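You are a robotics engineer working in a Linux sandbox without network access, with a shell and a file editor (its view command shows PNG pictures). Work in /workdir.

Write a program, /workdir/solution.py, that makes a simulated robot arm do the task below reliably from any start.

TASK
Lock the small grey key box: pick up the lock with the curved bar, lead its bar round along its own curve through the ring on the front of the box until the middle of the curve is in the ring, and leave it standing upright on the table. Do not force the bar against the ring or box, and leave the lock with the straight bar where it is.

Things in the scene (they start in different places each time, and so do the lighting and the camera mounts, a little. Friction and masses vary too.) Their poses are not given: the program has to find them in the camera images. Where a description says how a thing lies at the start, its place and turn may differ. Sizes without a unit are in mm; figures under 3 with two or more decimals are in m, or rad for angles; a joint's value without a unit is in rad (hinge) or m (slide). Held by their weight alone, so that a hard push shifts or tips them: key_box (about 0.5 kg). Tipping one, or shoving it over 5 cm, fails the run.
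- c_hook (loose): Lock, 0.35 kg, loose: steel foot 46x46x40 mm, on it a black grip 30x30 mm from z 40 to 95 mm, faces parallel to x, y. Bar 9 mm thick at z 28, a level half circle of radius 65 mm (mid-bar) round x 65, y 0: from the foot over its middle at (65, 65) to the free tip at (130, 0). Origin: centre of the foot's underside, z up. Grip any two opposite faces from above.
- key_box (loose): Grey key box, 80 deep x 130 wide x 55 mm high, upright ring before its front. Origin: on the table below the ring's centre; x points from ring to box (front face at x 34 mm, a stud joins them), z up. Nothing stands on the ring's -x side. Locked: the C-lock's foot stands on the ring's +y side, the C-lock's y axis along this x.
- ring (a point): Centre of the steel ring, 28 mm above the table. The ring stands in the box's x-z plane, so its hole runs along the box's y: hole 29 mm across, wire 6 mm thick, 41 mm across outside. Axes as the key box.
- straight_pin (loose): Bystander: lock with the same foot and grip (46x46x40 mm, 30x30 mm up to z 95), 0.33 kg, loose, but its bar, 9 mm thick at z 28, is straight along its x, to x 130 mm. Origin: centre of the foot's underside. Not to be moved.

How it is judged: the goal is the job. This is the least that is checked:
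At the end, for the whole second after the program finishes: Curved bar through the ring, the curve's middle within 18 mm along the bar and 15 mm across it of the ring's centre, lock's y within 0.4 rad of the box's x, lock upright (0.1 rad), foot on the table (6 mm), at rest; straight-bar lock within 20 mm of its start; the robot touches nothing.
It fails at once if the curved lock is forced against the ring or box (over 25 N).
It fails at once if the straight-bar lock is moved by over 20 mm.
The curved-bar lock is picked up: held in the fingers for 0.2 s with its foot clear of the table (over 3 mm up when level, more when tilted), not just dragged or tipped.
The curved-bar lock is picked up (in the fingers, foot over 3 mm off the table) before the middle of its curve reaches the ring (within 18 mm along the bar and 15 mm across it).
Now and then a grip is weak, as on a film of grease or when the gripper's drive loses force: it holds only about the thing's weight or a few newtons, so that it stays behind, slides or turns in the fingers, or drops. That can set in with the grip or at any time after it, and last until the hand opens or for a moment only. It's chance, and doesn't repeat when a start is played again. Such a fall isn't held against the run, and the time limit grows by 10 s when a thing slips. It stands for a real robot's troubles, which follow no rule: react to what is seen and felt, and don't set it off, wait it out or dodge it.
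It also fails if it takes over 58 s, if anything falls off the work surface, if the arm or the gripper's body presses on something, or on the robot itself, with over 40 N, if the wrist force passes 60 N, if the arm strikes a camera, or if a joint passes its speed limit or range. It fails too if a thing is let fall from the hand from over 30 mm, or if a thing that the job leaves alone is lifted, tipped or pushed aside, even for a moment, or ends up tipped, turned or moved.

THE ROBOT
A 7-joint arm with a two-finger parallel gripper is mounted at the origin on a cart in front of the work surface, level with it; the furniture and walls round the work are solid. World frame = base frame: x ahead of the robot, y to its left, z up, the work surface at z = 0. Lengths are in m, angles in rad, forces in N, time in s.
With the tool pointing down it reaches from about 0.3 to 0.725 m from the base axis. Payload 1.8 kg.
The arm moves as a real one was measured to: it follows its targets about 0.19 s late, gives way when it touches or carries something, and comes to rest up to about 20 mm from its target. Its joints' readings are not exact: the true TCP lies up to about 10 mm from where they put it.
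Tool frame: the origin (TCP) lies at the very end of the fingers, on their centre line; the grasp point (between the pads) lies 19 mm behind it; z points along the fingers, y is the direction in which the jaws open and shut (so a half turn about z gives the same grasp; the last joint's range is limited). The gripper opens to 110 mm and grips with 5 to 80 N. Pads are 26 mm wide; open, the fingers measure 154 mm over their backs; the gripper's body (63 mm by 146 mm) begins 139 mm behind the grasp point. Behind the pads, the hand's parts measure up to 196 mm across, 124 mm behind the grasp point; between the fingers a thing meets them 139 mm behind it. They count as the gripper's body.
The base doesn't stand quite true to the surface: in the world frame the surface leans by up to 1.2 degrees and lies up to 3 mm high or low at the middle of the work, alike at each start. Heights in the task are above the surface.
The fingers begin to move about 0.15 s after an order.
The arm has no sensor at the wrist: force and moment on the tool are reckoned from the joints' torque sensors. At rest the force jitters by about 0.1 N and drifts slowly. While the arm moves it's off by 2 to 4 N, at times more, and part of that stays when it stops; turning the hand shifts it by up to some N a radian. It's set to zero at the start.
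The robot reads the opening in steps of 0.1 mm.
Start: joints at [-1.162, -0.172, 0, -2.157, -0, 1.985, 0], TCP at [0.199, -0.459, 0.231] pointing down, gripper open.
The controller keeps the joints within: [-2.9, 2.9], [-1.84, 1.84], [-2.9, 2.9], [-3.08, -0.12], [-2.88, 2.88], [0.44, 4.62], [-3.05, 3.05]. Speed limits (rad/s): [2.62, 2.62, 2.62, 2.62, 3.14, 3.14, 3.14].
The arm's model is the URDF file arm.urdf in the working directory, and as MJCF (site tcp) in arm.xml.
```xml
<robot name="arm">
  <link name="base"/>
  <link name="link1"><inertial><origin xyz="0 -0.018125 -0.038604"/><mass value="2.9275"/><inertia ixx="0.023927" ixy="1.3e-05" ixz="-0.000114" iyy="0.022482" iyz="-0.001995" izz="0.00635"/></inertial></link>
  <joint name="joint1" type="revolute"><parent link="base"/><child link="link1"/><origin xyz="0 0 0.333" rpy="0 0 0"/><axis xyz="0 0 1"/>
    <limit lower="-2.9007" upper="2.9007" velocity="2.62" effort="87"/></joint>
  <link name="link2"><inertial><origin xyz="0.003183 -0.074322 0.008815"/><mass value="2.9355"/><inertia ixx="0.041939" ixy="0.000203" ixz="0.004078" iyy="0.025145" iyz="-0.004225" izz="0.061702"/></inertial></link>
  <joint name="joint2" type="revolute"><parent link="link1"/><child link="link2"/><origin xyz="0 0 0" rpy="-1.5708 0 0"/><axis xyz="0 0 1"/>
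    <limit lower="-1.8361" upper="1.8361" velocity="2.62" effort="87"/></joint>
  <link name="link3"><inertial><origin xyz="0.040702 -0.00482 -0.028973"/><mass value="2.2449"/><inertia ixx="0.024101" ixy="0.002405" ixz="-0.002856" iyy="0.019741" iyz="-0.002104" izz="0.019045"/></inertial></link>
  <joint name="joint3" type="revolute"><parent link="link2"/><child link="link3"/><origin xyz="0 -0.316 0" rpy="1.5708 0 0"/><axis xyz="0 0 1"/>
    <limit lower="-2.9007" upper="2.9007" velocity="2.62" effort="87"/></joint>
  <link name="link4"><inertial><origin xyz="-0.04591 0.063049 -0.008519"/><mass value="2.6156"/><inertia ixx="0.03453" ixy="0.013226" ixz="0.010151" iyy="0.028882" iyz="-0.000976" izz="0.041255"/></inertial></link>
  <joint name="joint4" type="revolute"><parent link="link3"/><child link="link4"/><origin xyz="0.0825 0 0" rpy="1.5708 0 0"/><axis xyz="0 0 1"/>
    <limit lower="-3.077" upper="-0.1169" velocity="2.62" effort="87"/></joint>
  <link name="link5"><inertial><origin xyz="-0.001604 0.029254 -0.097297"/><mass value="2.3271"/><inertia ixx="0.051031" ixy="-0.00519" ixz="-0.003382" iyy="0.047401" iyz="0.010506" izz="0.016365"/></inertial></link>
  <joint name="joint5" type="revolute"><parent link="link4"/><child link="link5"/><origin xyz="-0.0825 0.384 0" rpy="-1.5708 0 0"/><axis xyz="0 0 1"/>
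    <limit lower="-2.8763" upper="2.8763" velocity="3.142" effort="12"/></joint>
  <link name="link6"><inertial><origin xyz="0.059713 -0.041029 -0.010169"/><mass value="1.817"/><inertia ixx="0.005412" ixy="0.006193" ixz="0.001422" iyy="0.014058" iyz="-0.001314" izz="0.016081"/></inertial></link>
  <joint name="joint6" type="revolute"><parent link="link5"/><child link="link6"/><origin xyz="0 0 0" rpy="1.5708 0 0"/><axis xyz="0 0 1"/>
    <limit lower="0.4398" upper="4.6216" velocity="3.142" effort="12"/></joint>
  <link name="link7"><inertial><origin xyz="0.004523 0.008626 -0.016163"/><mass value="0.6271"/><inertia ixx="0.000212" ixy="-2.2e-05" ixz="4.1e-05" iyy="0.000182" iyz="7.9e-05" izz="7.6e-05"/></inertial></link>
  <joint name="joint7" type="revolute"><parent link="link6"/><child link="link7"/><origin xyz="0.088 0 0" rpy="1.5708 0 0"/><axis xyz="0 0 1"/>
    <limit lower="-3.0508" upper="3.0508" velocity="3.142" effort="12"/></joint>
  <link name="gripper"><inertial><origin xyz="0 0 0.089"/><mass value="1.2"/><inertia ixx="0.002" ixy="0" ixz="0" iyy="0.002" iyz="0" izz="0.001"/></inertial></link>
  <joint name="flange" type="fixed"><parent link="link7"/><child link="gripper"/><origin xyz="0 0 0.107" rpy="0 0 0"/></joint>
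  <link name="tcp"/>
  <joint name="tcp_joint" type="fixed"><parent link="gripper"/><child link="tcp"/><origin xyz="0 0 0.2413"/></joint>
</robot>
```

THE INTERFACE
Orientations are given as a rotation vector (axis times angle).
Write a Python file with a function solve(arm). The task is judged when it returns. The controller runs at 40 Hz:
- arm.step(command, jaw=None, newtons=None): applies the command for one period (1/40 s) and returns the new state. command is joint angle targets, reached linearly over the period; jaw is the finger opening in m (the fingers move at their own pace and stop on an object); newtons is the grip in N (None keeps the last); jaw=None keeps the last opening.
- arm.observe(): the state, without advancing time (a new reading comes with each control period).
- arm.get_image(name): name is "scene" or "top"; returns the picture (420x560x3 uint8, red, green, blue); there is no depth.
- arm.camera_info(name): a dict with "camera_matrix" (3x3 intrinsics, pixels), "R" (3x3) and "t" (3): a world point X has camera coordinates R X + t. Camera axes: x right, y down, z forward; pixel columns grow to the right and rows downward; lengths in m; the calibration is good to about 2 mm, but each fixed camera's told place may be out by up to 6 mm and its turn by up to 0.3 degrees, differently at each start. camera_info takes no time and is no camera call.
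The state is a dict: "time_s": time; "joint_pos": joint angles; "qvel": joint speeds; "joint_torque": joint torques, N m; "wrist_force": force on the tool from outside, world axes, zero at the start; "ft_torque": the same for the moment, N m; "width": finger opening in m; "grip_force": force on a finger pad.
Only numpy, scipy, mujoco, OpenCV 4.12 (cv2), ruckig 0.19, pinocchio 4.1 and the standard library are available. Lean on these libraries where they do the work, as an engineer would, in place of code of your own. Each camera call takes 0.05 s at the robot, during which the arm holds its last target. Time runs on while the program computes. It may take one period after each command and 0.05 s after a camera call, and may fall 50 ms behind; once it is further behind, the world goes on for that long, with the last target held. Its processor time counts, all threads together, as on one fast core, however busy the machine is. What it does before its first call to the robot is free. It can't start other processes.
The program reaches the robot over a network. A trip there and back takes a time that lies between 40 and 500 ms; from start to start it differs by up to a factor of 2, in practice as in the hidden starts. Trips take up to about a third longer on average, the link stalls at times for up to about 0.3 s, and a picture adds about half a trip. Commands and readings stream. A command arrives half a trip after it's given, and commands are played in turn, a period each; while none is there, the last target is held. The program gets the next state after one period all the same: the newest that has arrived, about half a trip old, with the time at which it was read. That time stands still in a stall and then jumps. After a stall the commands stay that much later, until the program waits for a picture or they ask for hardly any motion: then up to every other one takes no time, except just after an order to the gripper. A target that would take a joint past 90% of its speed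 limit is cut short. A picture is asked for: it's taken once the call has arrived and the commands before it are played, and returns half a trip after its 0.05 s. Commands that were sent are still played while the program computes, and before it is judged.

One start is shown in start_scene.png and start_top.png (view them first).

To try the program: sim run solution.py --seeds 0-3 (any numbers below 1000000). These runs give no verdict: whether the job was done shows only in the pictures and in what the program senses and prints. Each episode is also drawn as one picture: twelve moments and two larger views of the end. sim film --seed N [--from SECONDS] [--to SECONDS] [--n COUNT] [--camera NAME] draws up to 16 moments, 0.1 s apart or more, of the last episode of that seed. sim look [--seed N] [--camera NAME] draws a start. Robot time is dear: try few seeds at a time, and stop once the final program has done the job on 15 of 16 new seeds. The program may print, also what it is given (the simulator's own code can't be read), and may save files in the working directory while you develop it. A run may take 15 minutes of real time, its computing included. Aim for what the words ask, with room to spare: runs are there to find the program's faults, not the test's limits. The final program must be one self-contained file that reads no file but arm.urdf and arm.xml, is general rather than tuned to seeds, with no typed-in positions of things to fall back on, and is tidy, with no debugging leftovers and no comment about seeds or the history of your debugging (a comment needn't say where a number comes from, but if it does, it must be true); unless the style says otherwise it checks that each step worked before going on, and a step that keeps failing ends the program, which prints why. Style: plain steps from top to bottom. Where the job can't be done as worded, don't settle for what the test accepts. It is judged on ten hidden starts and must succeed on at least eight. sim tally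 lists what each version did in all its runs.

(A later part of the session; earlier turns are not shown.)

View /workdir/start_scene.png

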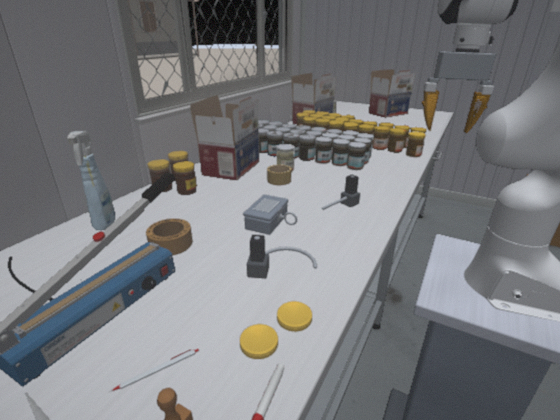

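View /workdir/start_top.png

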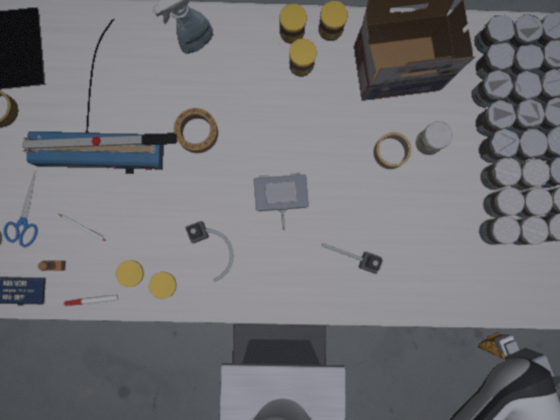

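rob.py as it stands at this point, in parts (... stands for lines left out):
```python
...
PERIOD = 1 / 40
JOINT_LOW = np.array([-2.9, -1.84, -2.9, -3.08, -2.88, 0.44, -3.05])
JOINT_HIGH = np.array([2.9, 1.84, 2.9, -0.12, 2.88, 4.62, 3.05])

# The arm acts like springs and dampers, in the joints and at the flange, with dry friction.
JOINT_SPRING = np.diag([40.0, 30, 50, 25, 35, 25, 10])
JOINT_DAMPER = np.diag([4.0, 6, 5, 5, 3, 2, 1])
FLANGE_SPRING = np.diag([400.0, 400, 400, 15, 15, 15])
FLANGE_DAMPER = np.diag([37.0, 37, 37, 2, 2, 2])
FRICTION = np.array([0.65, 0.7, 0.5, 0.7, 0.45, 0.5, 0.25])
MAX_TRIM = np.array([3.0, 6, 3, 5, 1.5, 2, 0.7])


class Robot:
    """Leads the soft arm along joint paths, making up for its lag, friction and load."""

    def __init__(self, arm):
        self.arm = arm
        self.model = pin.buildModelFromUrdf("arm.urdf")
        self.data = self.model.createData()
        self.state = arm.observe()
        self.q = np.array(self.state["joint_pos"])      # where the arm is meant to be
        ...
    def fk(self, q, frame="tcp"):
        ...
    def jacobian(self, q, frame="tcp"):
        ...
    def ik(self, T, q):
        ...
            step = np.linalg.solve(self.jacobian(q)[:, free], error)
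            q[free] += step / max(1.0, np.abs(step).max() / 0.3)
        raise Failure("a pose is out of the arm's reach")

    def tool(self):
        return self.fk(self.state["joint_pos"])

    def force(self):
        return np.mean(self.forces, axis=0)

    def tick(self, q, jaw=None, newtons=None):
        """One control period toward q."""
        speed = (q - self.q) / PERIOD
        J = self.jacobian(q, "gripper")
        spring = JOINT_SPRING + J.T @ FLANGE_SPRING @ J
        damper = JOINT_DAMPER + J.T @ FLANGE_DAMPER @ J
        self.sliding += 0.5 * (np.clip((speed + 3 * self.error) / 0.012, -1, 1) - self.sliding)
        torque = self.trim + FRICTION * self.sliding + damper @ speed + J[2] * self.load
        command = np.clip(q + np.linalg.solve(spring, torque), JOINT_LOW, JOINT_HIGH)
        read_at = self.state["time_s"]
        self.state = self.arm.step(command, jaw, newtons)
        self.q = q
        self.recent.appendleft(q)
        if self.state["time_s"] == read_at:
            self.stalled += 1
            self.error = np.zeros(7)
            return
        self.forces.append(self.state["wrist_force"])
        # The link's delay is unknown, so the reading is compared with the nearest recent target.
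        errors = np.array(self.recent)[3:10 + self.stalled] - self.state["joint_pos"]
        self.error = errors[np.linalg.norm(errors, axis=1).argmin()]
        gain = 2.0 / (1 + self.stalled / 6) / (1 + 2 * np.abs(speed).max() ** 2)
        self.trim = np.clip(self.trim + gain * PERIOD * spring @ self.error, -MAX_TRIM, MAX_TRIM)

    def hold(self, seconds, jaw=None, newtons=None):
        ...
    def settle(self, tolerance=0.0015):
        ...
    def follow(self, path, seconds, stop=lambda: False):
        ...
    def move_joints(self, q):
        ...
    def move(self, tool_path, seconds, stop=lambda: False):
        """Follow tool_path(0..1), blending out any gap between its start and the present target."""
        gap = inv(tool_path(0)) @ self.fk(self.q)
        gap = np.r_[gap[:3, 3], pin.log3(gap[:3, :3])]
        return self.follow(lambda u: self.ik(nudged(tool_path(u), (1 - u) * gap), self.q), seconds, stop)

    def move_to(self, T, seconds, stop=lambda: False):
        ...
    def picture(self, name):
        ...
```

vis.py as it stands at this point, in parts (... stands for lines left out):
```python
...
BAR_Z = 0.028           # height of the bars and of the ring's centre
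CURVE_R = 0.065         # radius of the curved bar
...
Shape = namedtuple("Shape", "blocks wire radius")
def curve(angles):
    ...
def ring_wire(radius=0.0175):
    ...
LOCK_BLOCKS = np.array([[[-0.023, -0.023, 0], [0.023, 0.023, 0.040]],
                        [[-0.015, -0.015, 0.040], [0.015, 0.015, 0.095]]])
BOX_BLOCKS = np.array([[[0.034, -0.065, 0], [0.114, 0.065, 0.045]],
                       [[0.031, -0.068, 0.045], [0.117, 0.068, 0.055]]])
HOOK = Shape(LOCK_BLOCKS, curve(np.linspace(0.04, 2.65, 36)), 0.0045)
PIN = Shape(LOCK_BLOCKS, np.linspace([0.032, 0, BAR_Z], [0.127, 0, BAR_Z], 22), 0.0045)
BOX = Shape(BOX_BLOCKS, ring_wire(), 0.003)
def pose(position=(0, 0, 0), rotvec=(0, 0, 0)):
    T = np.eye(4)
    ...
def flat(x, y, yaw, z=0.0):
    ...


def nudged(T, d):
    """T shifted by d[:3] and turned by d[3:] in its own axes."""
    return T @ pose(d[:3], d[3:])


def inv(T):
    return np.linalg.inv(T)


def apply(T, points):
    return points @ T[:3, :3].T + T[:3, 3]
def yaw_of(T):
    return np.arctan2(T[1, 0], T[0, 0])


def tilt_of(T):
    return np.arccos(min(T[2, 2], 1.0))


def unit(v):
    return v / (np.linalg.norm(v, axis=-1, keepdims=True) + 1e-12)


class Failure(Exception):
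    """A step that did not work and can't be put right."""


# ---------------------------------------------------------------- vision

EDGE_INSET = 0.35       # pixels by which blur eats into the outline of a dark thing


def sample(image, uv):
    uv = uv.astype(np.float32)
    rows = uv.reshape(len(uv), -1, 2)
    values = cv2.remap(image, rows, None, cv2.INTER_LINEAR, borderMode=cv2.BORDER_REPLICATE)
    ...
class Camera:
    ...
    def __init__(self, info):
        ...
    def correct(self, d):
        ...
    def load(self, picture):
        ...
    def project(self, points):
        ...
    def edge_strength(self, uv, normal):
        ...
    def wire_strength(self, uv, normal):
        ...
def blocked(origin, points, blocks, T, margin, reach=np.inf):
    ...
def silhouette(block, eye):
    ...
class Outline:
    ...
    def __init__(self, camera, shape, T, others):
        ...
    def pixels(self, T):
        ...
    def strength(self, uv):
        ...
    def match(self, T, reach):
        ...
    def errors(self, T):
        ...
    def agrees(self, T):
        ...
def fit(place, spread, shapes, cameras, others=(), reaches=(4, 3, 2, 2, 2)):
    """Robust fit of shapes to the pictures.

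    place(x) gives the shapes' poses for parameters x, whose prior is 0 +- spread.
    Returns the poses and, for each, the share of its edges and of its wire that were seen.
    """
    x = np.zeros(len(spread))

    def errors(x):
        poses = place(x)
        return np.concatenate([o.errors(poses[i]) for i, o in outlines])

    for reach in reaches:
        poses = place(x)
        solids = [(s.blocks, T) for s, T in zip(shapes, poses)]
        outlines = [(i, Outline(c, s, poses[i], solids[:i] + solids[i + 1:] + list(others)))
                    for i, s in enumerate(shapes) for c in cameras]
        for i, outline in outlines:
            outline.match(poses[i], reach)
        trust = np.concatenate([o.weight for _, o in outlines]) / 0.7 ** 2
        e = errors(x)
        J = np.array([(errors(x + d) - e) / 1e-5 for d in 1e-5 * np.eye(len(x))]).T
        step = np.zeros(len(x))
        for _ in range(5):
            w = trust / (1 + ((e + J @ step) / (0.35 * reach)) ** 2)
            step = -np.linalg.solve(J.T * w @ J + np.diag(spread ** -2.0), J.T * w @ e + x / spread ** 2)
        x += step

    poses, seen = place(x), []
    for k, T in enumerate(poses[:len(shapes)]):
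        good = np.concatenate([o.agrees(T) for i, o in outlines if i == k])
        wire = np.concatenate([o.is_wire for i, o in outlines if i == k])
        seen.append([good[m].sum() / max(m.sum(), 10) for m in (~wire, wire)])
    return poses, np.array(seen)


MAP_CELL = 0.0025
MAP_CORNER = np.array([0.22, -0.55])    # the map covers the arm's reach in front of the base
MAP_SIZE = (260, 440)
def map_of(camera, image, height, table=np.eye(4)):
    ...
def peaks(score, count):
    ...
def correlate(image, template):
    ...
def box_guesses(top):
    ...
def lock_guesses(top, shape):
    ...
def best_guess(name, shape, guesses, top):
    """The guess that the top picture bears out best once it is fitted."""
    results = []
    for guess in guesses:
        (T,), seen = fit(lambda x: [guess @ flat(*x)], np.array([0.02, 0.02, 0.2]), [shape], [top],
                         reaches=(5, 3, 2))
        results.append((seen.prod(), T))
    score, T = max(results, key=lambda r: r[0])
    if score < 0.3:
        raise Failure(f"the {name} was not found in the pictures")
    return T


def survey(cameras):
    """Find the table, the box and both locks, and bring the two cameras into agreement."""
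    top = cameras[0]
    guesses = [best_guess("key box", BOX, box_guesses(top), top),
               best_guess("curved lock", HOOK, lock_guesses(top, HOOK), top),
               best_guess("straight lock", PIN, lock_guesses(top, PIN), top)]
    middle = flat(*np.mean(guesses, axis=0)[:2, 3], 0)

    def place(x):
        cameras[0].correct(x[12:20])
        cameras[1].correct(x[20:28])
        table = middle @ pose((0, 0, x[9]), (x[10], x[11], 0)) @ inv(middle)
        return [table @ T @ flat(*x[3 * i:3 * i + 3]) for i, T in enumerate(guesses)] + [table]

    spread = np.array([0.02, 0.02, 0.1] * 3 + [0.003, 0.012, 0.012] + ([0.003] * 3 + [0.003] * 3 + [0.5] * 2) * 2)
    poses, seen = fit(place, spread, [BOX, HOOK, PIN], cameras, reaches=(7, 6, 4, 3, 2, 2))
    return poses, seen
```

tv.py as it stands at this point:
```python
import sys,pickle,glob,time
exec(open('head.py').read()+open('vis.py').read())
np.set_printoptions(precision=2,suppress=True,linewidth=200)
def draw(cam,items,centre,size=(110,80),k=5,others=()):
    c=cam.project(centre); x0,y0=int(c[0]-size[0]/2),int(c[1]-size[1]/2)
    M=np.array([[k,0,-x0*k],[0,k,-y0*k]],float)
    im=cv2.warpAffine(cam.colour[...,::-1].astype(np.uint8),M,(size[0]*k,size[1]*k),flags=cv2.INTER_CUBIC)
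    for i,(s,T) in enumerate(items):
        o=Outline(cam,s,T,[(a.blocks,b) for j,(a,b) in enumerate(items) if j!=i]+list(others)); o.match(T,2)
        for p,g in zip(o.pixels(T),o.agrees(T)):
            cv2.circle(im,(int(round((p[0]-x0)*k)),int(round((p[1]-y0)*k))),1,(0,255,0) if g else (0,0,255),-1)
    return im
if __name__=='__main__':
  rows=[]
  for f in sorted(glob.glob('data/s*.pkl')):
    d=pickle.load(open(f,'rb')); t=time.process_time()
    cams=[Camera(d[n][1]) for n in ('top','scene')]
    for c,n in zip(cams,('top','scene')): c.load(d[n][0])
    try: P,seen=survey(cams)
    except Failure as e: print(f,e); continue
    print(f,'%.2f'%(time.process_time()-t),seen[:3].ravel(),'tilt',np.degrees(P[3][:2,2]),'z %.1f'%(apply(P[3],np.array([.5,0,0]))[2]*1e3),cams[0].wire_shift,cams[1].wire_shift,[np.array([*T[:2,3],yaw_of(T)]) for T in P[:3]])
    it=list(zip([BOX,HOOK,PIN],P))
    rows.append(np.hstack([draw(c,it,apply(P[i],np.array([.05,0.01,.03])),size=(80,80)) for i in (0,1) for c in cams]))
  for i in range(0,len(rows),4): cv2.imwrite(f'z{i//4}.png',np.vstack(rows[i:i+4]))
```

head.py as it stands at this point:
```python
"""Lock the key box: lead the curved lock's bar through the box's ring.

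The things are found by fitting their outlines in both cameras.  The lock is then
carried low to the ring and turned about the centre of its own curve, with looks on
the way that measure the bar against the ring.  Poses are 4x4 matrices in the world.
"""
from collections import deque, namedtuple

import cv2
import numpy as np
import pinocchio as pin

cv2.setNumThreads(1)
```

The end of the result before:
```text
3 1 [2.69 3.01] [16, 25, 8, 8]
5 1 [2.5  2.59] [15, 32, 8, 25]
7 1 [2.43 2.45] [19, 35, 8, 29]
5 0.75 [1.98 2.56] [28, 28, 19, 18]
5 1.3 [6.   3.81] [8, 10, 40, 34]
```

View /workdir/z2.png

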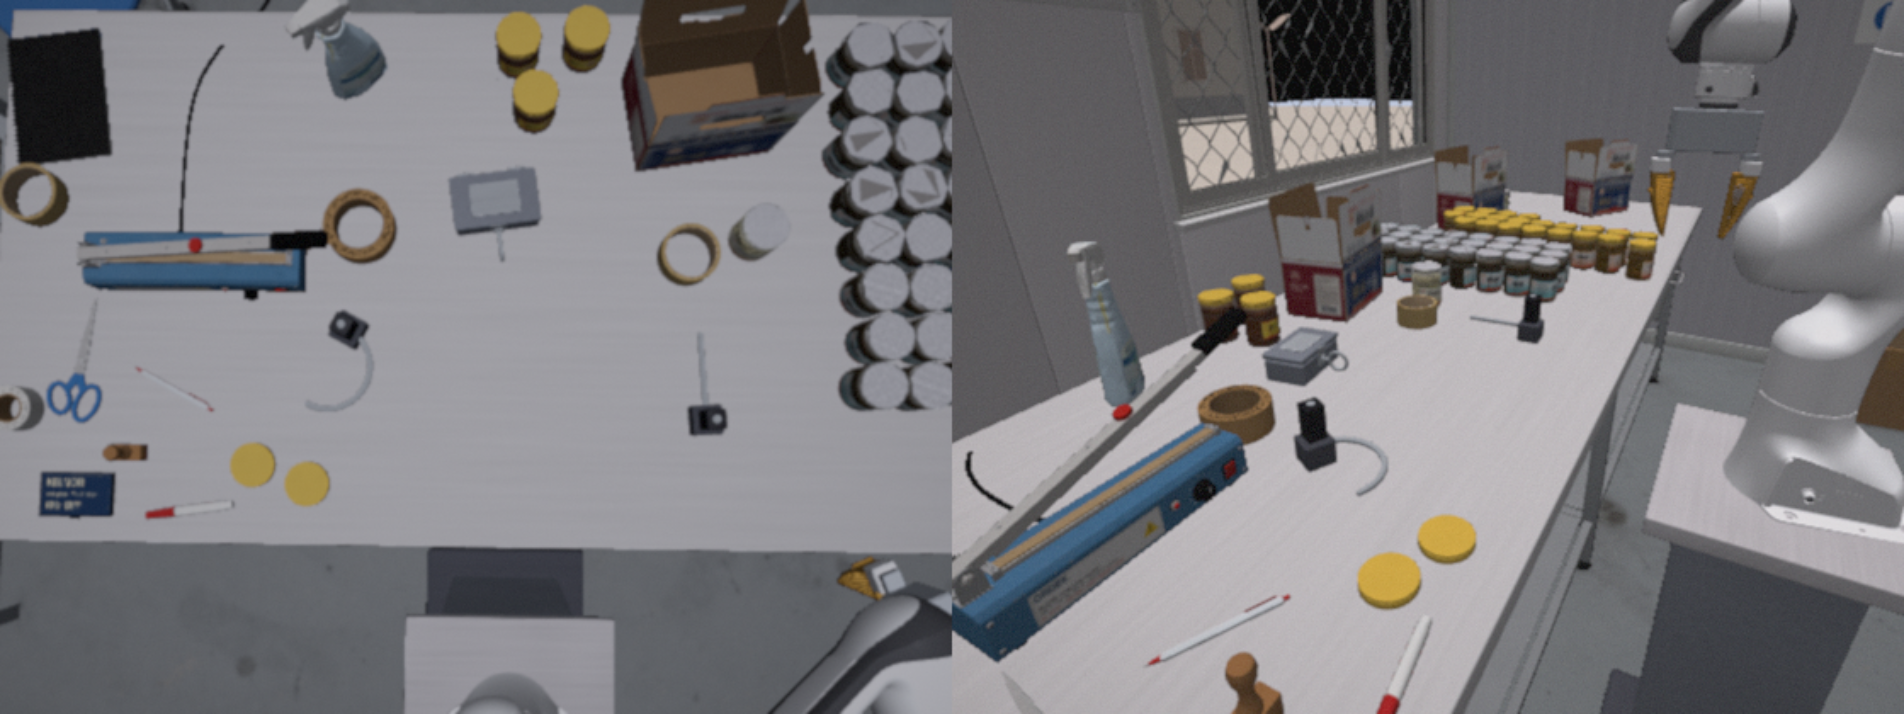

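```bash
cd /workdir; python - <<'E'
import pickle,numpy as np,cv2
d=pickle.load(open('/workdir/data/s9.pkl','rb'))
P=[d[n][1]['camera_matrix']@np.c_[d[n][1]['R'],d[n][1]['t']] for n in ('top','scene')]
for a,b in (((326,239),(1240,315)),((272,241),(1197,347)),((195,245),(1122,411)),((762,228),(1427,268)),((688,254),(1417,303)),((359,224),(1236,402)),((252,464),(1388,576))):
    X=cv2.triangulatePoints(P[0],P[1],np.array(a)/1.7,(np.array(b)-[952,0])/1.7);print((X[:3]/X[3]).ravel().round(3))
E
```

View /workdir/z.png

```text
[0.697 0.261 0.202]
[0.697 0.339 0.186]
[0.697 0.455 0.153]
[ 0.742 -0.367  0.093]
[ 0.712 -0.267  0.044]
[0.755 0.239 0.039]
[0.383 0.402 0.006]
```

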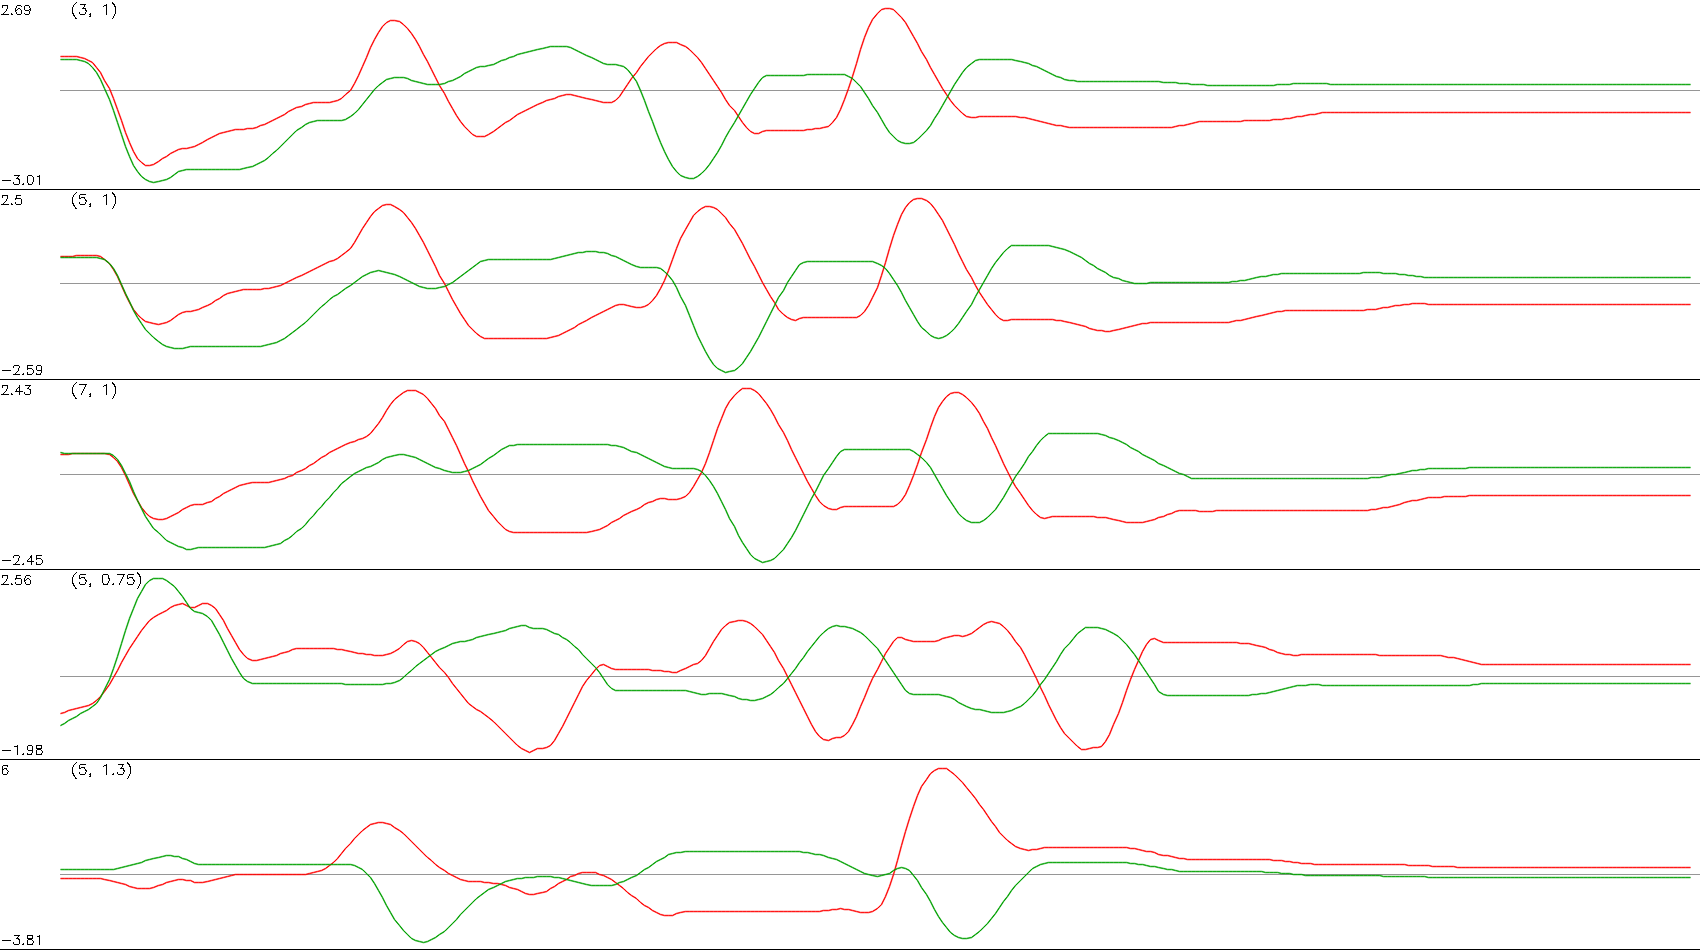

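```bash
cd /workdir; python - <<'E'
s=open('rob.py').read()
s=s.replace("""        speed = (q - self.q) / PERIOD
""","""        speed = (q - self.q) / PERIOD
        acceleration = np.clip((speed - (self.q - self.recent[1]) / PERIOD) / PERIOD, -3, 3)
""").replace("""        command = np.clip(""","""        torque += pin.crba(self.model, self.data, q) @ acceleration
        command = np.clip(""")
s=s.replace("FRICTION = np.array([0.65, 0.7, 0.5, 0.7, 0.45, 0.5, 0.25])","FRICTION = np.array([0.7, 0.75, 0.55, 0.75, 0.45, 0.5, 0.25])")
s=s.replace("""        gap = inv(tool_path(0)) @ self.fk(self.q)
        gap = np.r_[gap[:3, 3], pin.log3(gap[:3, :3])]
""","""        gap = difference(tool_path(0), self.fk(self.q))
""")
s=s.replace("""    def force(self):""","""    def solids(self, tool):
        \"\"\"Rough blocks round the hand, at tool, and round the forearm: what they hide from a camera.\"\"\"
        return [(HAND_BLOCKS, tool), (FOREARM_BLOCKS, self.fk(self.state["joint_pos"], "link5"))]

    def force(self):""")
s=s.replace("""

class Robot:""","""
HAND_BLOCKS = np.array([[[-0.013, -0.030, -0.04], [0.013, 0.030, 0]],
                        [[-0.013, -0.050, -0.16], [0.013, 0.050, -0.04]],
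                        [[-0.032, -0.073, -0.24], [0.032, 0.073, -0.16]],
                        [[-0.045, -0.045, -0.45], [0.045, 0.045, -0.24]],
                        [[0.0, -0.030, -0.30], [0.085, 0.030, -0.26]]])
FOREARM_BLOCKS = np.array([[[-0.05, -0.05, -0.38], [0.05, 0.11, 0.05]]])


class Robot:""")
open('rob.py','w').write(s)
s=open('vis.py').read()
s=s.replace("""def inv(T):""","""def difference(A, B):
    \"\"\"The nudge that takes A to B.\"\"\"
    D = inv(A) @ B
    return np.r_[D[:3, 3], pin.log3(D[:3, :3])]


def inv(T):""")
s=s.replace("""def unit(v):""","""def wrapped(angle):
    return (angle + np.pi) % (2 * np.pi) - np.pi


def unit(v):""")
s=s.replace("""    \"\"\"A step that did not work and can't be put right.\"\"\"
""","""    \"\"\"A step that did not work and can't be put right.\"\"\"


class Retry(Exception):
    \"\"\"A step that did not work: put the lock down, look again and grip it anew.\"\"\"
""")
s=s.replace("EDGE_INSET = 0.35 ","EDGE_INSET = 0.45 ")
s=s.replace("""    Returns the poses and, for each, the share of its edges and of its wire that were seen.
""","""    Returns the poses, for each shape the share of its edges and of its wire that were
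    seen, and the covariance of x.
""")
s=s.replace("""            step = -np.linalg.solve(J.T * w @ J + np.diag(spread ** -2.0), J.T * w @ e + x / spread ** 2)
""","""            covariance = inv(J.T * w @ J + np.diag(spread ** -2.0))
            step = -covariance @ (J.T * w @ e + x / spread ** 2)
""").replace("return poses, np.array(seen)","return poses, np.array(seen), covariance")
s=s.replace("(T,), seen = fit(lambda x: [guess @ flat(*x)], np.array([0.02, 0.02, 0.2]), [shape], [top],\n                         reaches","(T,), seen, _ = fit(lambda x: [guess @ flat(*x)], np.array([0.02, 0.02, 0.2]), [shape], [top],\n                            reaches")
s=s[:s.index("def survey")]+'''class Scene:
    """The table, the box and both locks, as seen with the arm out of the way."""

    def __init__(self, cameras):
        top = cameras[0]
        top.correct(np.zeros(8))
        guesses = [best_guess("key box", BOX, box_guesses(top), top),
                   best_guess("curved lock, upright,", HOOK, lock_guesses(top, HOOK), top),
                   best_guess("straight lock", PIN, lock_guesses(top, PIN), top)]
        middle = flat(*np.mean(guesses, axis=0)[:2, 3], 0)

        # The things, the table's height and lean, and both cameras' errors are fitted together.
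        def place(x):
            cameras[0].correct(x[12:20])
            cameras[1].correct(x[20:28])
            table = middle @ pose((0, 0, x[9]), (x[10], x[11], 0)) @ inv(middle)
            return [table @ T @ flat(*x[3 * i:3 * i + 3]) for i, T in enumerate(guesses)] + [table]

        spread = np.array([0.02, 0.02, 0.1] * 3 + [0.003, 0.012, 0.012] + ([0.003] * 6 + [0.5] * 2) * 2)
        poses, seen, _ = fit(place, spread, [BOX, HOOK, PIN], cameras, reaches=(7, 6, 4, 3, 2, 2))
        if seen.min() < 0.4:
            raise Failure("the two cameras do not agree on where the things are")
        self.box, self.lock, self.straight, self.table = poses
        self.cameras = cameras
        self.map_room(top)

    def map_room(self, top):
        """Distances, in the top picture, to the clutter and to all that the lock must avoid."""
        def drawn(shape, T, pad):
            mask = np.zeros(top.grey.shape, np.uint8)
            for low, high in shape.blocks:
                corners = np.where(np.indices((2, 2, 2)).reshape(3, -1).T, high, low)
                cv2.fillConvexPoly(mask, cv2.convexHull(np.int32(top.project(apply(T, corners)).round())), 1)
            cv2.polylines(mask, [np.int32(top.project(apply(T, shape.wire)).round())], False, 1, 3)
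            return cv2.dilate(mask, np.ones((2 * pad + 1, 2 * pad + 1))) > 0

        colour = cv2.GaussianBlur(top.colour, (0, 0), 1)
        bare = np.median(map_of(top, colour, 0).reshape(-1, 3)[::7], axis=0)
        clutter = np.abs(colour / bare - 1).max(axis=2) > 0.15
        things = ((HOOK, self.lock), (BOX, self.box), (PIN, self.straight))
        for shape, T in things:
            clutter &= ~drawn(shape, T, 4)
        everything = clutter | drawn(*things[1], 0) | drawn(*things[2], 0)
        self.to_clutter, self.to_anything = (
            cv2.distanceTransform(np.uint8(~mask), cv2.DIST_L2, 5) for mask in (clutter, everything))

    def room(self, distances, places, points):
        """Distance in m from each of the points to the nearest obstacle, for places (x, y, yaw)."""
        top = self.cameras[0]
        x, y, yaw = places.reshape(-1, 3).T[..., None]
        c, s = np.cos(yaw), np.sin(yaw)
        px, py, pz = points.T
        moved = np.dstack([x + c * px - s * py, y + s * px + c * py, pz + 0 * x])
        pixels = sample(distances, top.project(apply(self.table, moved)))
        return (pixels * (top.centre[2] - pz) / top.K[0, 0]).reshape(places.shape[:-1] + (-1,))

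    def on_table(self, T):
        """A pose as (x, y, yaw) on the table."""
        T = inv(self.table) @ T
        return np.array([T[0, 3], T[1, 3], yaw_of(T)])

    def threaded(self, angle, height):
        """The lock's pose with the ring this far round the bar from its tip (below 0: before it)."""
        return self.box @ flat(-CURVE_R, 0, -angle, height) @ flat(-CURVE_R, 0, 0)

    def ring_on_bar(self, lock):
        """How far round the bar from its tip the ring is, and how far off the bar's circle."""
        x, y, z = apply(inv(lock) @ self.box, np.array([0, 0, BAR_Z])) - [CURVE_R, 0, BAR_Z]
        return np.arctan2(y, x), np.hypot(np.hypot(x, y) - CURVE_R, z)

    def track(self, expected, arm_solids):
        """Fit the held lock near where it is expected, and follow the box should it have moved.

        Returns the lock's pose, its covariance and whether it was seen well.
        """
        others = arm_solids + [(PIN.blocks, self.straight)]
        (box,), seen, _ = fit(lambda x: [self.box @ flat(*x)], np.array([0.01, 0.01, 0.1]), [BOX], self.cameras,
                              others + [(HOOK.blocks, expected)], reaches=(5, 3, 2))
        if seen[0, 0] > 0.6 and np.linalg.norm(difference(self.box, box)[:3]) > 0.003:
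            self.box = box
        others = others + [(BOX.blocks, self.box)]

        shifts = np.mgrid[-6:7, -6:7, -6:3].reshape(3, -1).T * 0.004
        score = -2.0 * np.linalg.norm(shifts, axis=1)
        for camera in self.cameras:
            outline = Outline(camera, HOOK, expected, others)
            moved = camera.project(expected[:3, 3] + shifts) - camera.project(expected[:3, 3])
            strength = outline.strength(outline.pixels(expected)[:, None] + moved)
            score += np.tanh(np.maximum(strength, 0) / 2).sum(axis=0) / 60
        guess = pose(shifts[score.argmax()]) @ expected
        (lock,), seen, covariance = fit(lambda x: [nudged(guess, x)], np.array([0.012] * 3 + [0.06] * 3), [HOOK],
                                        self.cameras, others, reaches=(4, 3, 2, 2))
        return lock, covariance, seen.min() > 0.5


'''
open('vis.py','w').write(s)
E
cat > task.py <<'E'
# ---------------------------------------------------------------- the lock in the hand

OPENING = 0.072
GRIP_FORCE = 60
GRIP_HEIGHT = 0.062     # of the finger ends above the foot's underside
LOCK_WEIGHT = 3.4


def grasp_pose(quarter_turns):
    """The tool's pose in the lock's frame."""
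    return flat(0, 0, quarter_turns * np.pi / 2, GRIP_HEIGHT) @ pose(rotvec=(np.pi, 0, 0))


class Grip:
    """Kalman filter for where the lock is, given where the joint readings put the tool.

    x[:6] is the readings' error, in world axes; x[6:] is how the lock sits in the fingers,
    in tool axes.  The two part as the hand turns.
    """

    def __init__(self):
        self.x = np.zeros(12)
        self.P = np.diag([0.007] * 3 + [0.012] * 3 + [0.0] * 6) ** 2
        self.grasp = np.eye(4)
        self.last_tool = None

    def renew(self, grasp):
        """A new grip: the pads centre the lock between them, but not along or across them."""
        self.grasp = grasp
        self.x[6:], self.P[6:], self.P[:, 6:] = 0, 0, 0
        self.P[6:, 6:] = np.diag([0.010, 0.001, 0.010, 0.01, 0.03, 0.01]) ** 2

    @staticmethod
    def corrected(tool, error):
        return pose(tool[:3, 3] + error[:3], error[3:6]) @ pose(-tool[:3, 3]) @ tool

    def lock(self, tool, dx=0.0):
        x = self.x + dx
        return nudged(self.corrected(tool, x), x[6:]) @ inv(self.grasp)

    def tool_for(self, lock):
        return self.corrected(lock @ self.grasp @ inv(nudged(np.eye(4), self.x[6:])), -self.x)

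    def update(self, tool, lock, covariance):
        """Take in a sighting of the lock. Returns its surprise, in standard deviations."""
        way = 0 if self.last_tool is None else np.linalg.norm(tool[:3, 3] - self.last_tool[:3, 3])
        self.last_tool = tool
        self.P += np.diag([0.0006 + 0.02 * way] * 3 + [0.003 + 0.02 * way] * 3 + [0.0003] * 3 + [0.004] * 3) ** 2
        expected = self.lock(tool)
        H = np.array([difference(expected, self.lock(tool, d)) / 1e-5 for d in 1e-5 * np.eye(12)]).T
        innovation = difference(expected, lock)
        weight = inv(H @ self.P @ H.T + covariance)
        surprise = np.sqrt(innovation @ weight @ innovation)
        if surprise < SLIP_SURPRISE:
            gain = self.P @ H.T @ weight
            self.x += gain @ innovation
            self.P -= gain @ H @ self.P
        return surprise


# ---------------------------------------------------------------- planning

CARRY_LOW, CARRY_HIGH = 0.020, 0.115    # height of the foot: round the things, or over them
THREAD_HEIGHT = 0.004
STAGE, GATE, LOCKED = -0.6, -0.22, np.pi / 2    # angles of the ring round the bar from its tip
WRIST_RANGE = 2.85
SLIP_SURPRISE = 5.5

LOCK_RIM = np.vstack([curve(np.linspace(0, 2.6, 9)),
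                      [[x, y, BAR_Z] for x in (-0.019, 0, 0.019) for y in (-0.019, 0, 0.019) if x or y]])
FINGER_BACKS = np.array([[x, y, 0] for x in (-0.013, 0.013) for y in (-0.045, 0.045)])
HAND_CORNERS = np.array([[x, y, -0.14] for x in (-0.03, 0.03) for y in (-0.075, 0.075)])

Plan = namedtuple("Plan", "grasp wrist controls height")


def bezier(controls, u):
    u = np.asarray(u)[..., None]
    return np.concatenate([(1 - u) ** 3, 3 * u * (1 - u) ** 2, 3 * u * u * (1 - u), u ** 3], axis=-1) @ controls


def wrist_angle(places, quarter_turns):
    """Joint 7, up to whole turns, with the lock held at places (x, y, yaw)."""
    return np.arctan2(places[..., 1], places[..., 0]) - places[..., 2] - quarter_turns * np.pi / 2


def shortfall(room, wanted):
    return (np.maximum(wanted - room.min(axis=-1), 0) / 0.01) ** 2


def plan_job(scene):
    """Choose the faces to grip and, unless the bar is in the ring already, the way to carry it."""
    angle, off = scene.ring_on_bar(scene.lock)
    in_ring = off < 0.012 and GATE / 2 < angle < 2.7
    start = scene.on_table(scene.lock)
    stage = start if in_ring else scene.on_table(scene.threaded(STAGE, 0))
    end = scene.on_table(scene.threaded(LOCKED, 0))
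    end[2] = stage[2] + wrapped(end[2] - stage[2])
    u = np.linspace(0, 1, 25)
    detours = qmc.Halton(6, scramble=False).random(601)[1:].reshape(-1, 2, 3) * 2 - 1
    detours *= np.linspace(0, 1, len(detours))[:, None, None] ** 0.5 * [0.22, 0.22, 2.0]

    options = []
    for turns in range(4):
        grasp = grasp_pose(turns)
        first, staged = wrapped(wrist_angle(start, turns)), wrapped(wrist_angle(stage, turns))
        last = staged + wrist_angle(end, turns) - wrist_angle(stage, turns)
        if np.abs([first, staged, last]).max() > WRIST_RANGE:
            continue
        cost = 0.3 * (turns % 2) + shortfall(scene.room(scene.to_anything, start, apply(grasp, FINGER_BACKS)), 0.015)
        if in_ring:
            options.append((cost, Plan(grasp, first, None, THREAD_HEIGHT)))
            continue

        goal = stage.copy()
        goal[2] += (wrist_angle(stage, turns) - staged) - (wrist_angle(start, turns) - first)
        controls = np.tile(np.linspace(start, goal, 4), (len(detours), 1, 1))
        controls[:, 1:3] += detours
        paths = bezier(controls, u)
        wrist = wrist_angle(paths, turns) - wrist_angle(start, turns) + first
        reach = np.hypot(paths[..., 0], paths[..., 1])
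        allowed = (np.abs(wrist).max(axis=1) <= WRIST_RANGE) & (np.abs(reach - 0.51).max(axis=1) < 0.21)
        allowed[0] = True
        room = scene.room(scene.to_anything, paths, LOCK_RIM) - HOOK.radius
        headroom = scene.room(scene.to_clutter, paths, apply(grasp, HAND_CORNERS))
        length = np.linalg.norm(np.diff(paths, axis=1) * [1, 1, 0.08], axis=2).sum(axis=1)
        costs = 3 * length + 3 * shortfall(room, 0.04).mean(axis=1) + shortfall(headroom, 0.02).mean(axis=1)
        # The lock's place grows less sure on the way, and so does the room it needs.
        needed = np.minimum(room[0, 0].min() - 0.003, 0.006) + 0.012 * np.minimum(3 * u, 1)
        tight = (room.min(axis=2) < needed).any(axis=1)
        costs += 20 * tight + 1e6 * ~allowed
        best = costs.argmin()
        height = CARRY_HIGH if tight[best] else CARRY_LOW
        options.append((cost + costs[best], Plan(grasp, first, controls[best], height)))
    if not options:
        raise Failure("no grip lets the wrist turn far enough")
    return min(options, key=lambda option: option[0])[1]


# ---------------------------------------------------------------- the steps

class Job:
    def __init__(self, arm):
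        self.robot = Robot(arm)
        self.cameras = [Camera(arm.camera_info(name)) for name in CAMERAS]
        self.out_of_view = self.robot.q.copy()
        self.grip = Grip()
        self.scene = None
        self.width = 0.0

    def take_pictures(self):
        for camera, name in zip(self.cameras, CAMERAS):
            camera.load(self.robot.picture(name))

    def survey(self):
        self.take_pictures()
        self.scene = Scene(self.cameras)

    def is_locked(self):
        angle, off = self.scene.ring_on_bar(self.scene.lock)
        turn = yaw_of(inv(self.scene.threaded(LOCKED, 0)) @ self.scene.lock)
        return abs(angle - LOCKED) * CURVE_R < 0.010 and off < 0.011 and abs(turn) < 0.25

    def held(self):
        """Where the lock is believed to be."""
        return self.grip.lock(self.robot.tool())

    def grip_is_sound(self):
        state = self.robot.state
        return abs(state["width"] - self.width) < 0.002 and state["grip_force"] > GRIP_FORCE / 2

    def pushed(self, newtons):
        """A test for the force on the hand changing by more than this from now on."""
        before = self.robot.force()
        return lambda: np.linalg.norm(self.robot.force() - before) > newtons

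    def lead(self, lock_path, seconds, newtons):
        """Move the held lock along lock_path(0..1), minding the grip and the force."""
        pushed = self.pushed(newtons)
        done = self.robot.move(lambda u: self.grip.tool_for(lock_path(u)), seconds,
                               lambda: pushed() or not self.grip_is_sound())
        if done:
            self.robot.settle()
        if not self.grip_is_sound():
            raise Retry("the grip gave way")
        if not done:
            raise Retry("the lock met resistance")

    def look(self, must_see=True):
        """Measure the held lock and check that it has not moved in the fingers."""
        self.take_pictures()
        tool = self.robot.tool()
        solids = self.robot.solids(self.grip.corrected(tool, self.grip.x))
        lock, covariance, seen = self.scene.track(self.held(), solids)
        if not seen:
            if must_see:
                raise Retry("the lock is not seen in the hand")
            return
        surprise = self.grip.update(tool, lock, covariance + np.diag([0.001] * 3 + [0.008] * 3) ** 2)
        if surprise >= SLIP_SURPRISE or tilt_of(inv(self.scene.table) @ self.held()) > 0.12:
            raise Retry("the lock slipped in the fingers")

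    def pick_up(self, plan):
        robot, grip, lock = self.robot, self.grip, self.scene.lock
        grip.renew(plan.grasp)
        target = grip.tool_for(lock)
        seed = np.r_[np.arctan2(lock[1, 3], lock[0, 3]), robot.q[1:6], plan.wrist]
        robot.hold(PERIOD, jaw=OPENING)
        robot.move_joints(robot.ik(pose((0, 0, 0.09)) @ target, seed))
        robot.settle(0.003)
        if not robot.move_to(target, 1.3, self.pushed(10)):
            raise Retry("the fingers met something on the way down")
        robot.settle()

        for jaw in np.linspace(OPENING, 0.020, 24):
            robot.hold(PERIOD, jaw=jaw, newtons=GRIP_FORCE)
        robot.hold(0.5, jaw=0.0)
        for _ in range(20):
            if robot.state["grip_force"] < 0.9 * GRIP_FORCE:
                robot.hold(PERIOD)
        robot.hold(0.1)
        self.width = robot.state["width"]
        if not (0.025 < self.width < 0.032 and self.grip_is_sound()):
            raise Retry("the fingers did not get a firm hold")
        # Closing may have pushed the lock along the jaws' line, and squared it with the pads.
        jaws = plan.grasp[:3, 1]
        spread = np.r_[0.002 + 0.008 * np.abs(jaws), 0.02, 0.02, 0.04]
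        grip.update(robot.tool(), lock, np.diag(spread ** 2))

        robot.load = LOCK_WEIGHT
        lifted = pose((0, 0, min(plan.height, CARRY_LOW))) @ lock
        self.lead(lambda u: lifted, 0.8, 14)
        self.look(must_see=False)

    def carry(self, plan):
        scene = self.scene

        def path(u):
            return scene.table @ flat(*bezier(plan.controls, u), plan.height)

        speeds = np.abs(np.diff(bezier(plan.controls, np.linspace(0, 1, 21)), axis=0)).max(axis=0) * 20
        seconds = max(1.5, np.hypot(*speeds[:2]) / 0.17, speeds[2] / 1.1)
        if plan.height > CARRY_LOW:
            self.lead(lambda u: path(0), 1.2, 14)
        self.lead(path, seconds, 14)
        self.look()
        if plan.height > CARRY_LOW:
            self.lead(lambda u: scene.threaded(STAGE, CARRY_LOW), 1.3, 14)
            self.look()

    def aim(self):
        """Bring the tip before the ring and line it up with the hole."""
        for _ in range(4):
            self.lead(lambda u: self.scene.threaded(GATE, THREAD_HEIGHT), 1.1, 9)
            self.look()
            miss = difference(self.scene.threaded(GATE, THREAD_HEIGHT) @ pose(curve(0)[0]),
                              self.held() @ pose(curve(0)[0]))
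            if np.hypot(miss[0], miss[2]) < 0.003:
                return
        raise Retry("the tip would not line up with the ring")

    def thread(self):
        """Turn the lock about the centre of its curve, a stretch at a time."""
        start = self.scene.ring_on_bar(self.held())[0]
        angles = np.linspace(start, LOCKED, int(abs(LOCKED - start) / 0.5) + 2)
        for a, b in zip(angles, angles[1:]):
            self.lead(lambda u: self.scene.threaded(a + u * (b - a), THREAD_HEIGHT), 1.3, 8)
            self.look()
            if self.scene.ring_on_bar(self.held())[1] > 0.010:
                raise Retry("the bar is off the ring's hole")

    def put_down(self):
        """Lower the lock, if it is in the fingers, until the table bears it; let go and rise."""
        robot = self.robot
        robot.hold(0.3)
        if robot.load and robot.state["width"] > 0.015:
            drop = (inv(self.scene.table) @ self.held())[2, 3] + 0.010
            before = robot.force()[2]
            robot.move_to(pose((0, 0, -drop)) @ robot.fk(robot.q), 0.7 + 30 * drop,
                          lambda: robot.force()[2] - before > LOCK_WEIGHT + 1.5)
            robot.hold(0.2)
            robot.load = 0.0
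            robot.move_to(robot.tool(), 0.3)
        robot.load = 0.0
        if robot.state["width"] > 0.015:
            for jaw in np.linspace(robot.state["width"], OPENING, 16):
                robot.hold(PERIOD, jaw=jaw)
            for _ in range(60):
                if robot.state["width"] < OPENING - 0.004:
                    robot.hold(PERIOD)
            if robot.state["width"] < OPENING - 0.004:
                raise Failure("the fingers do not open")
        robot.move_to(pose((0, 0, 0.095)) @ robot.fk(robot.q), 1.1)

    def stand_back(self):
        self.robot.move_joints(np.r_[self.out_of_view[:6], self.robot.q[6]])


CAMERAS = ("top", "scene")
TRIES = 4


def solve(arm):
    job = Job(arm)
    try:
        job.survey()
        for _ in range(TRIES):
            plan = plan_job(job.scene)
            try:
                job.pick_up(plan)
                if plan.controls is not None:
                    job.carry(plan)
                    job.aim()
                job.thread()
            except Retry as reason:
                print(f"Starting over: {reason}.")
            job.put_down()
            job.stand_back()
            job.survey()
            if job.is_locked():
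                print("The key box is locked.")
                return
        raise Failure(f"the box is still not locked after {TRIES} tries")
    except Failure as reason:
        print(f"Stopped: {reason}.")
E
sed -i 's/^import pinocchio as pin/import pinocchio as pin\nfrom scipy.stats import qmc/' head.py
cat > tp.py <<'E'
exec(open('tv.py').read().split("if __name__")[0]+open('rob.py').read()+open('task.py').read())
rows=[]
for f in sorted(glob.glob('data/s*.pkl')):
    d=pickle.load(open(f,'rb')); t=time.process_time()
    cams=[Camera(d[n][1]) for n in ('top','scene')]
    for c,n in zip(cams,('top','scene')): c.load(d[n][0])
    S=Scene(cams);t1=time.process_time();p=plan_job(S);t2=time.process_time()
    P=bezier(p.controls,np.linspace(0,1,14));room=S.room(S.to_anything,P,LOCK_RIM).min(1)-.0045
    print(f,'%.2f %.2f'%(t1-t,t2-t1),round(yaw_of(p.grasp),2),round(p.wrist,2),p.height,(room*1e3).round(),np.degrees(S.table[:2,2]))
    im=d['top'][0][...,::-1].copy();im[S.to_anything==0]//=2;im[S.to_anything==0,2]+=100;im=cv2.resize(im,None,fx=1.3,fy=1.3)
    for x in P:
        cv2.polylines(im,[np.int32(cams[0].project(apply(S.table@flat(*x),curve(np.linspace(0,np.pi,15))))*1.3)],False,(0,120,0),1)
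        cv2.circle(im,np.int32(cams[0].project(apply(S.table@flat(*x),curve(np.pi)))[0]*1.3),3,(255,0,0),-1)
    rows.append(im[120:450,150:600])
cv2.imwrite('z.png',np.vstack([np.hstack(rows[i:i+4]) for i in range(0,16,4)]))
E
OMP_NUM_THREADS=1 python tp.py; python fake.py >/tmp/f; cat /tmp/f;  OMP_NUM_THREADS=1 python tp.py >/dev/null
```

View /workdir/z.png

```text
data/s0.pkl 0.31 0.07 0.0 0.96 0.02 [110. 112. 111. 110. 108. 109. 109.  84.  57.  38.  39.  44.  41.  26.] [0.35 0.65]
data/s1.pkl 0.30 0.05 0.0 0.02 0.02 [27. 46. 71. 93. 89. 89. 76. 70. 76. 83. 85. 77. 57. 26.] [0.79 0.71]
data/s11.pkl 0.29 0.03 0.0 -1.76 0.02 [64. 56. 55. 53. 57. 63. 69. 67. 62. 57. 56. 53. 41. 25.] [0.88 0.68]
data/s13.pkl 0.28 0.06 0.0 -2.48 0.02 [88. 85. 86. 89. 98. 88. 73. 66. 66. 69. 69. 63. 51. 26.] [0.22 1.  ]
data/s14.pkl 0.29 0.06 0.0 -1.42 0.02 [52. 50. 57. 74. 93. 80. 72. 75. 64. 58. 52. 50. 41. 25.] [0.13 0.77]
data/s15.pkl 0.28 0.05 0.0 -0.23 0.02 [ 69. 100. 108.  97.  91.  88.  87.  86.  86.  87.  88.  81.  55.  26.] [0.41 0.69]
data/s17.pkl 0.28 0.03 1.57 1.4 0.02 [ 46.  98. 109. 112. 122. 101.  84.  76.  74.  72.  65.  53.  41.  26.] [0.3  0.91]
data/s2.pkl 0.28 0.05 0.0 -0.78 0.02 [ 77.  85.  97. 113. 134. 154. 124.  86.  58.  41.  42.  46.  42.  26.] [0.41 0.58]
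data/s20.pkl 0.28 0.06 0.0 0.5 0.02 [80. 62. 46. 39. 39. 45. 49. 47. 45. 45. 43. 47. 39. 26.] [0.48 0.81]
data/s23.pkl 0.27 0.02 0.0 -1.65 0.02 [85. 90. 92. 92. 90. 89. 87. 83. 83. 80. 74. 65. 49. 26.] [0.5  0.71]
data/s3.pkl 0.27 0.05 0.0 -2.05 0.02 [60. 64. 66. 66. 64. 62. 61. 62. 62. 65. 65. 59. 48. 26.] [0.36 1.25]
data/s4.pkl 0.27 0.05 0.0 1.42 0.02 [37. 56. 73. 75. 73. 69. 68. 66. 56. 50. 48. 43. 33. 26.] [0.85 0.89]
data/s5.pkl 0.26 0.05 0.0 -0.86 0.02 [21. 45. 64. 66. 59. 54. 49. 47. 47. 45. 43. 45. 39. 27.] [0.4  1.11]
data/s6.pkl 0.29 0.05 0.0 -2.21 0.02 [ 11.  60.  87.  87.  85.  83.  88.  94. 100. 100.  95.  88.  64.  26.] [0.4  0.78]
data/s7.pkl 0.28 0.05 0.0 -2.17 0.02 [22. 49. 74. 90. 85. 83. 84. 87. 90. 91. 79. 61. 41. 27.] [0.45 0.95]
data/s9.pkl 0.28 0.05 0.0 -2.27 0.02 [ 62.  75.  82.  96. 111. 124. 133. 126. 112.  95.  78.  68.  64.  25.] [0.28 0.7 ]
3 1 [1.61 1.25] [8, 8, 8, 8]
5 1 [1.53 1.61] [8, 8, 8, 8]
7 1 [1.43 1.79] [8, 8, 8, 8]
5 0.75 [1.88 0.64] [8, 15, 8, 8]
5 1.3 [2.24 3.13] [8, 12, 8, 8]
```

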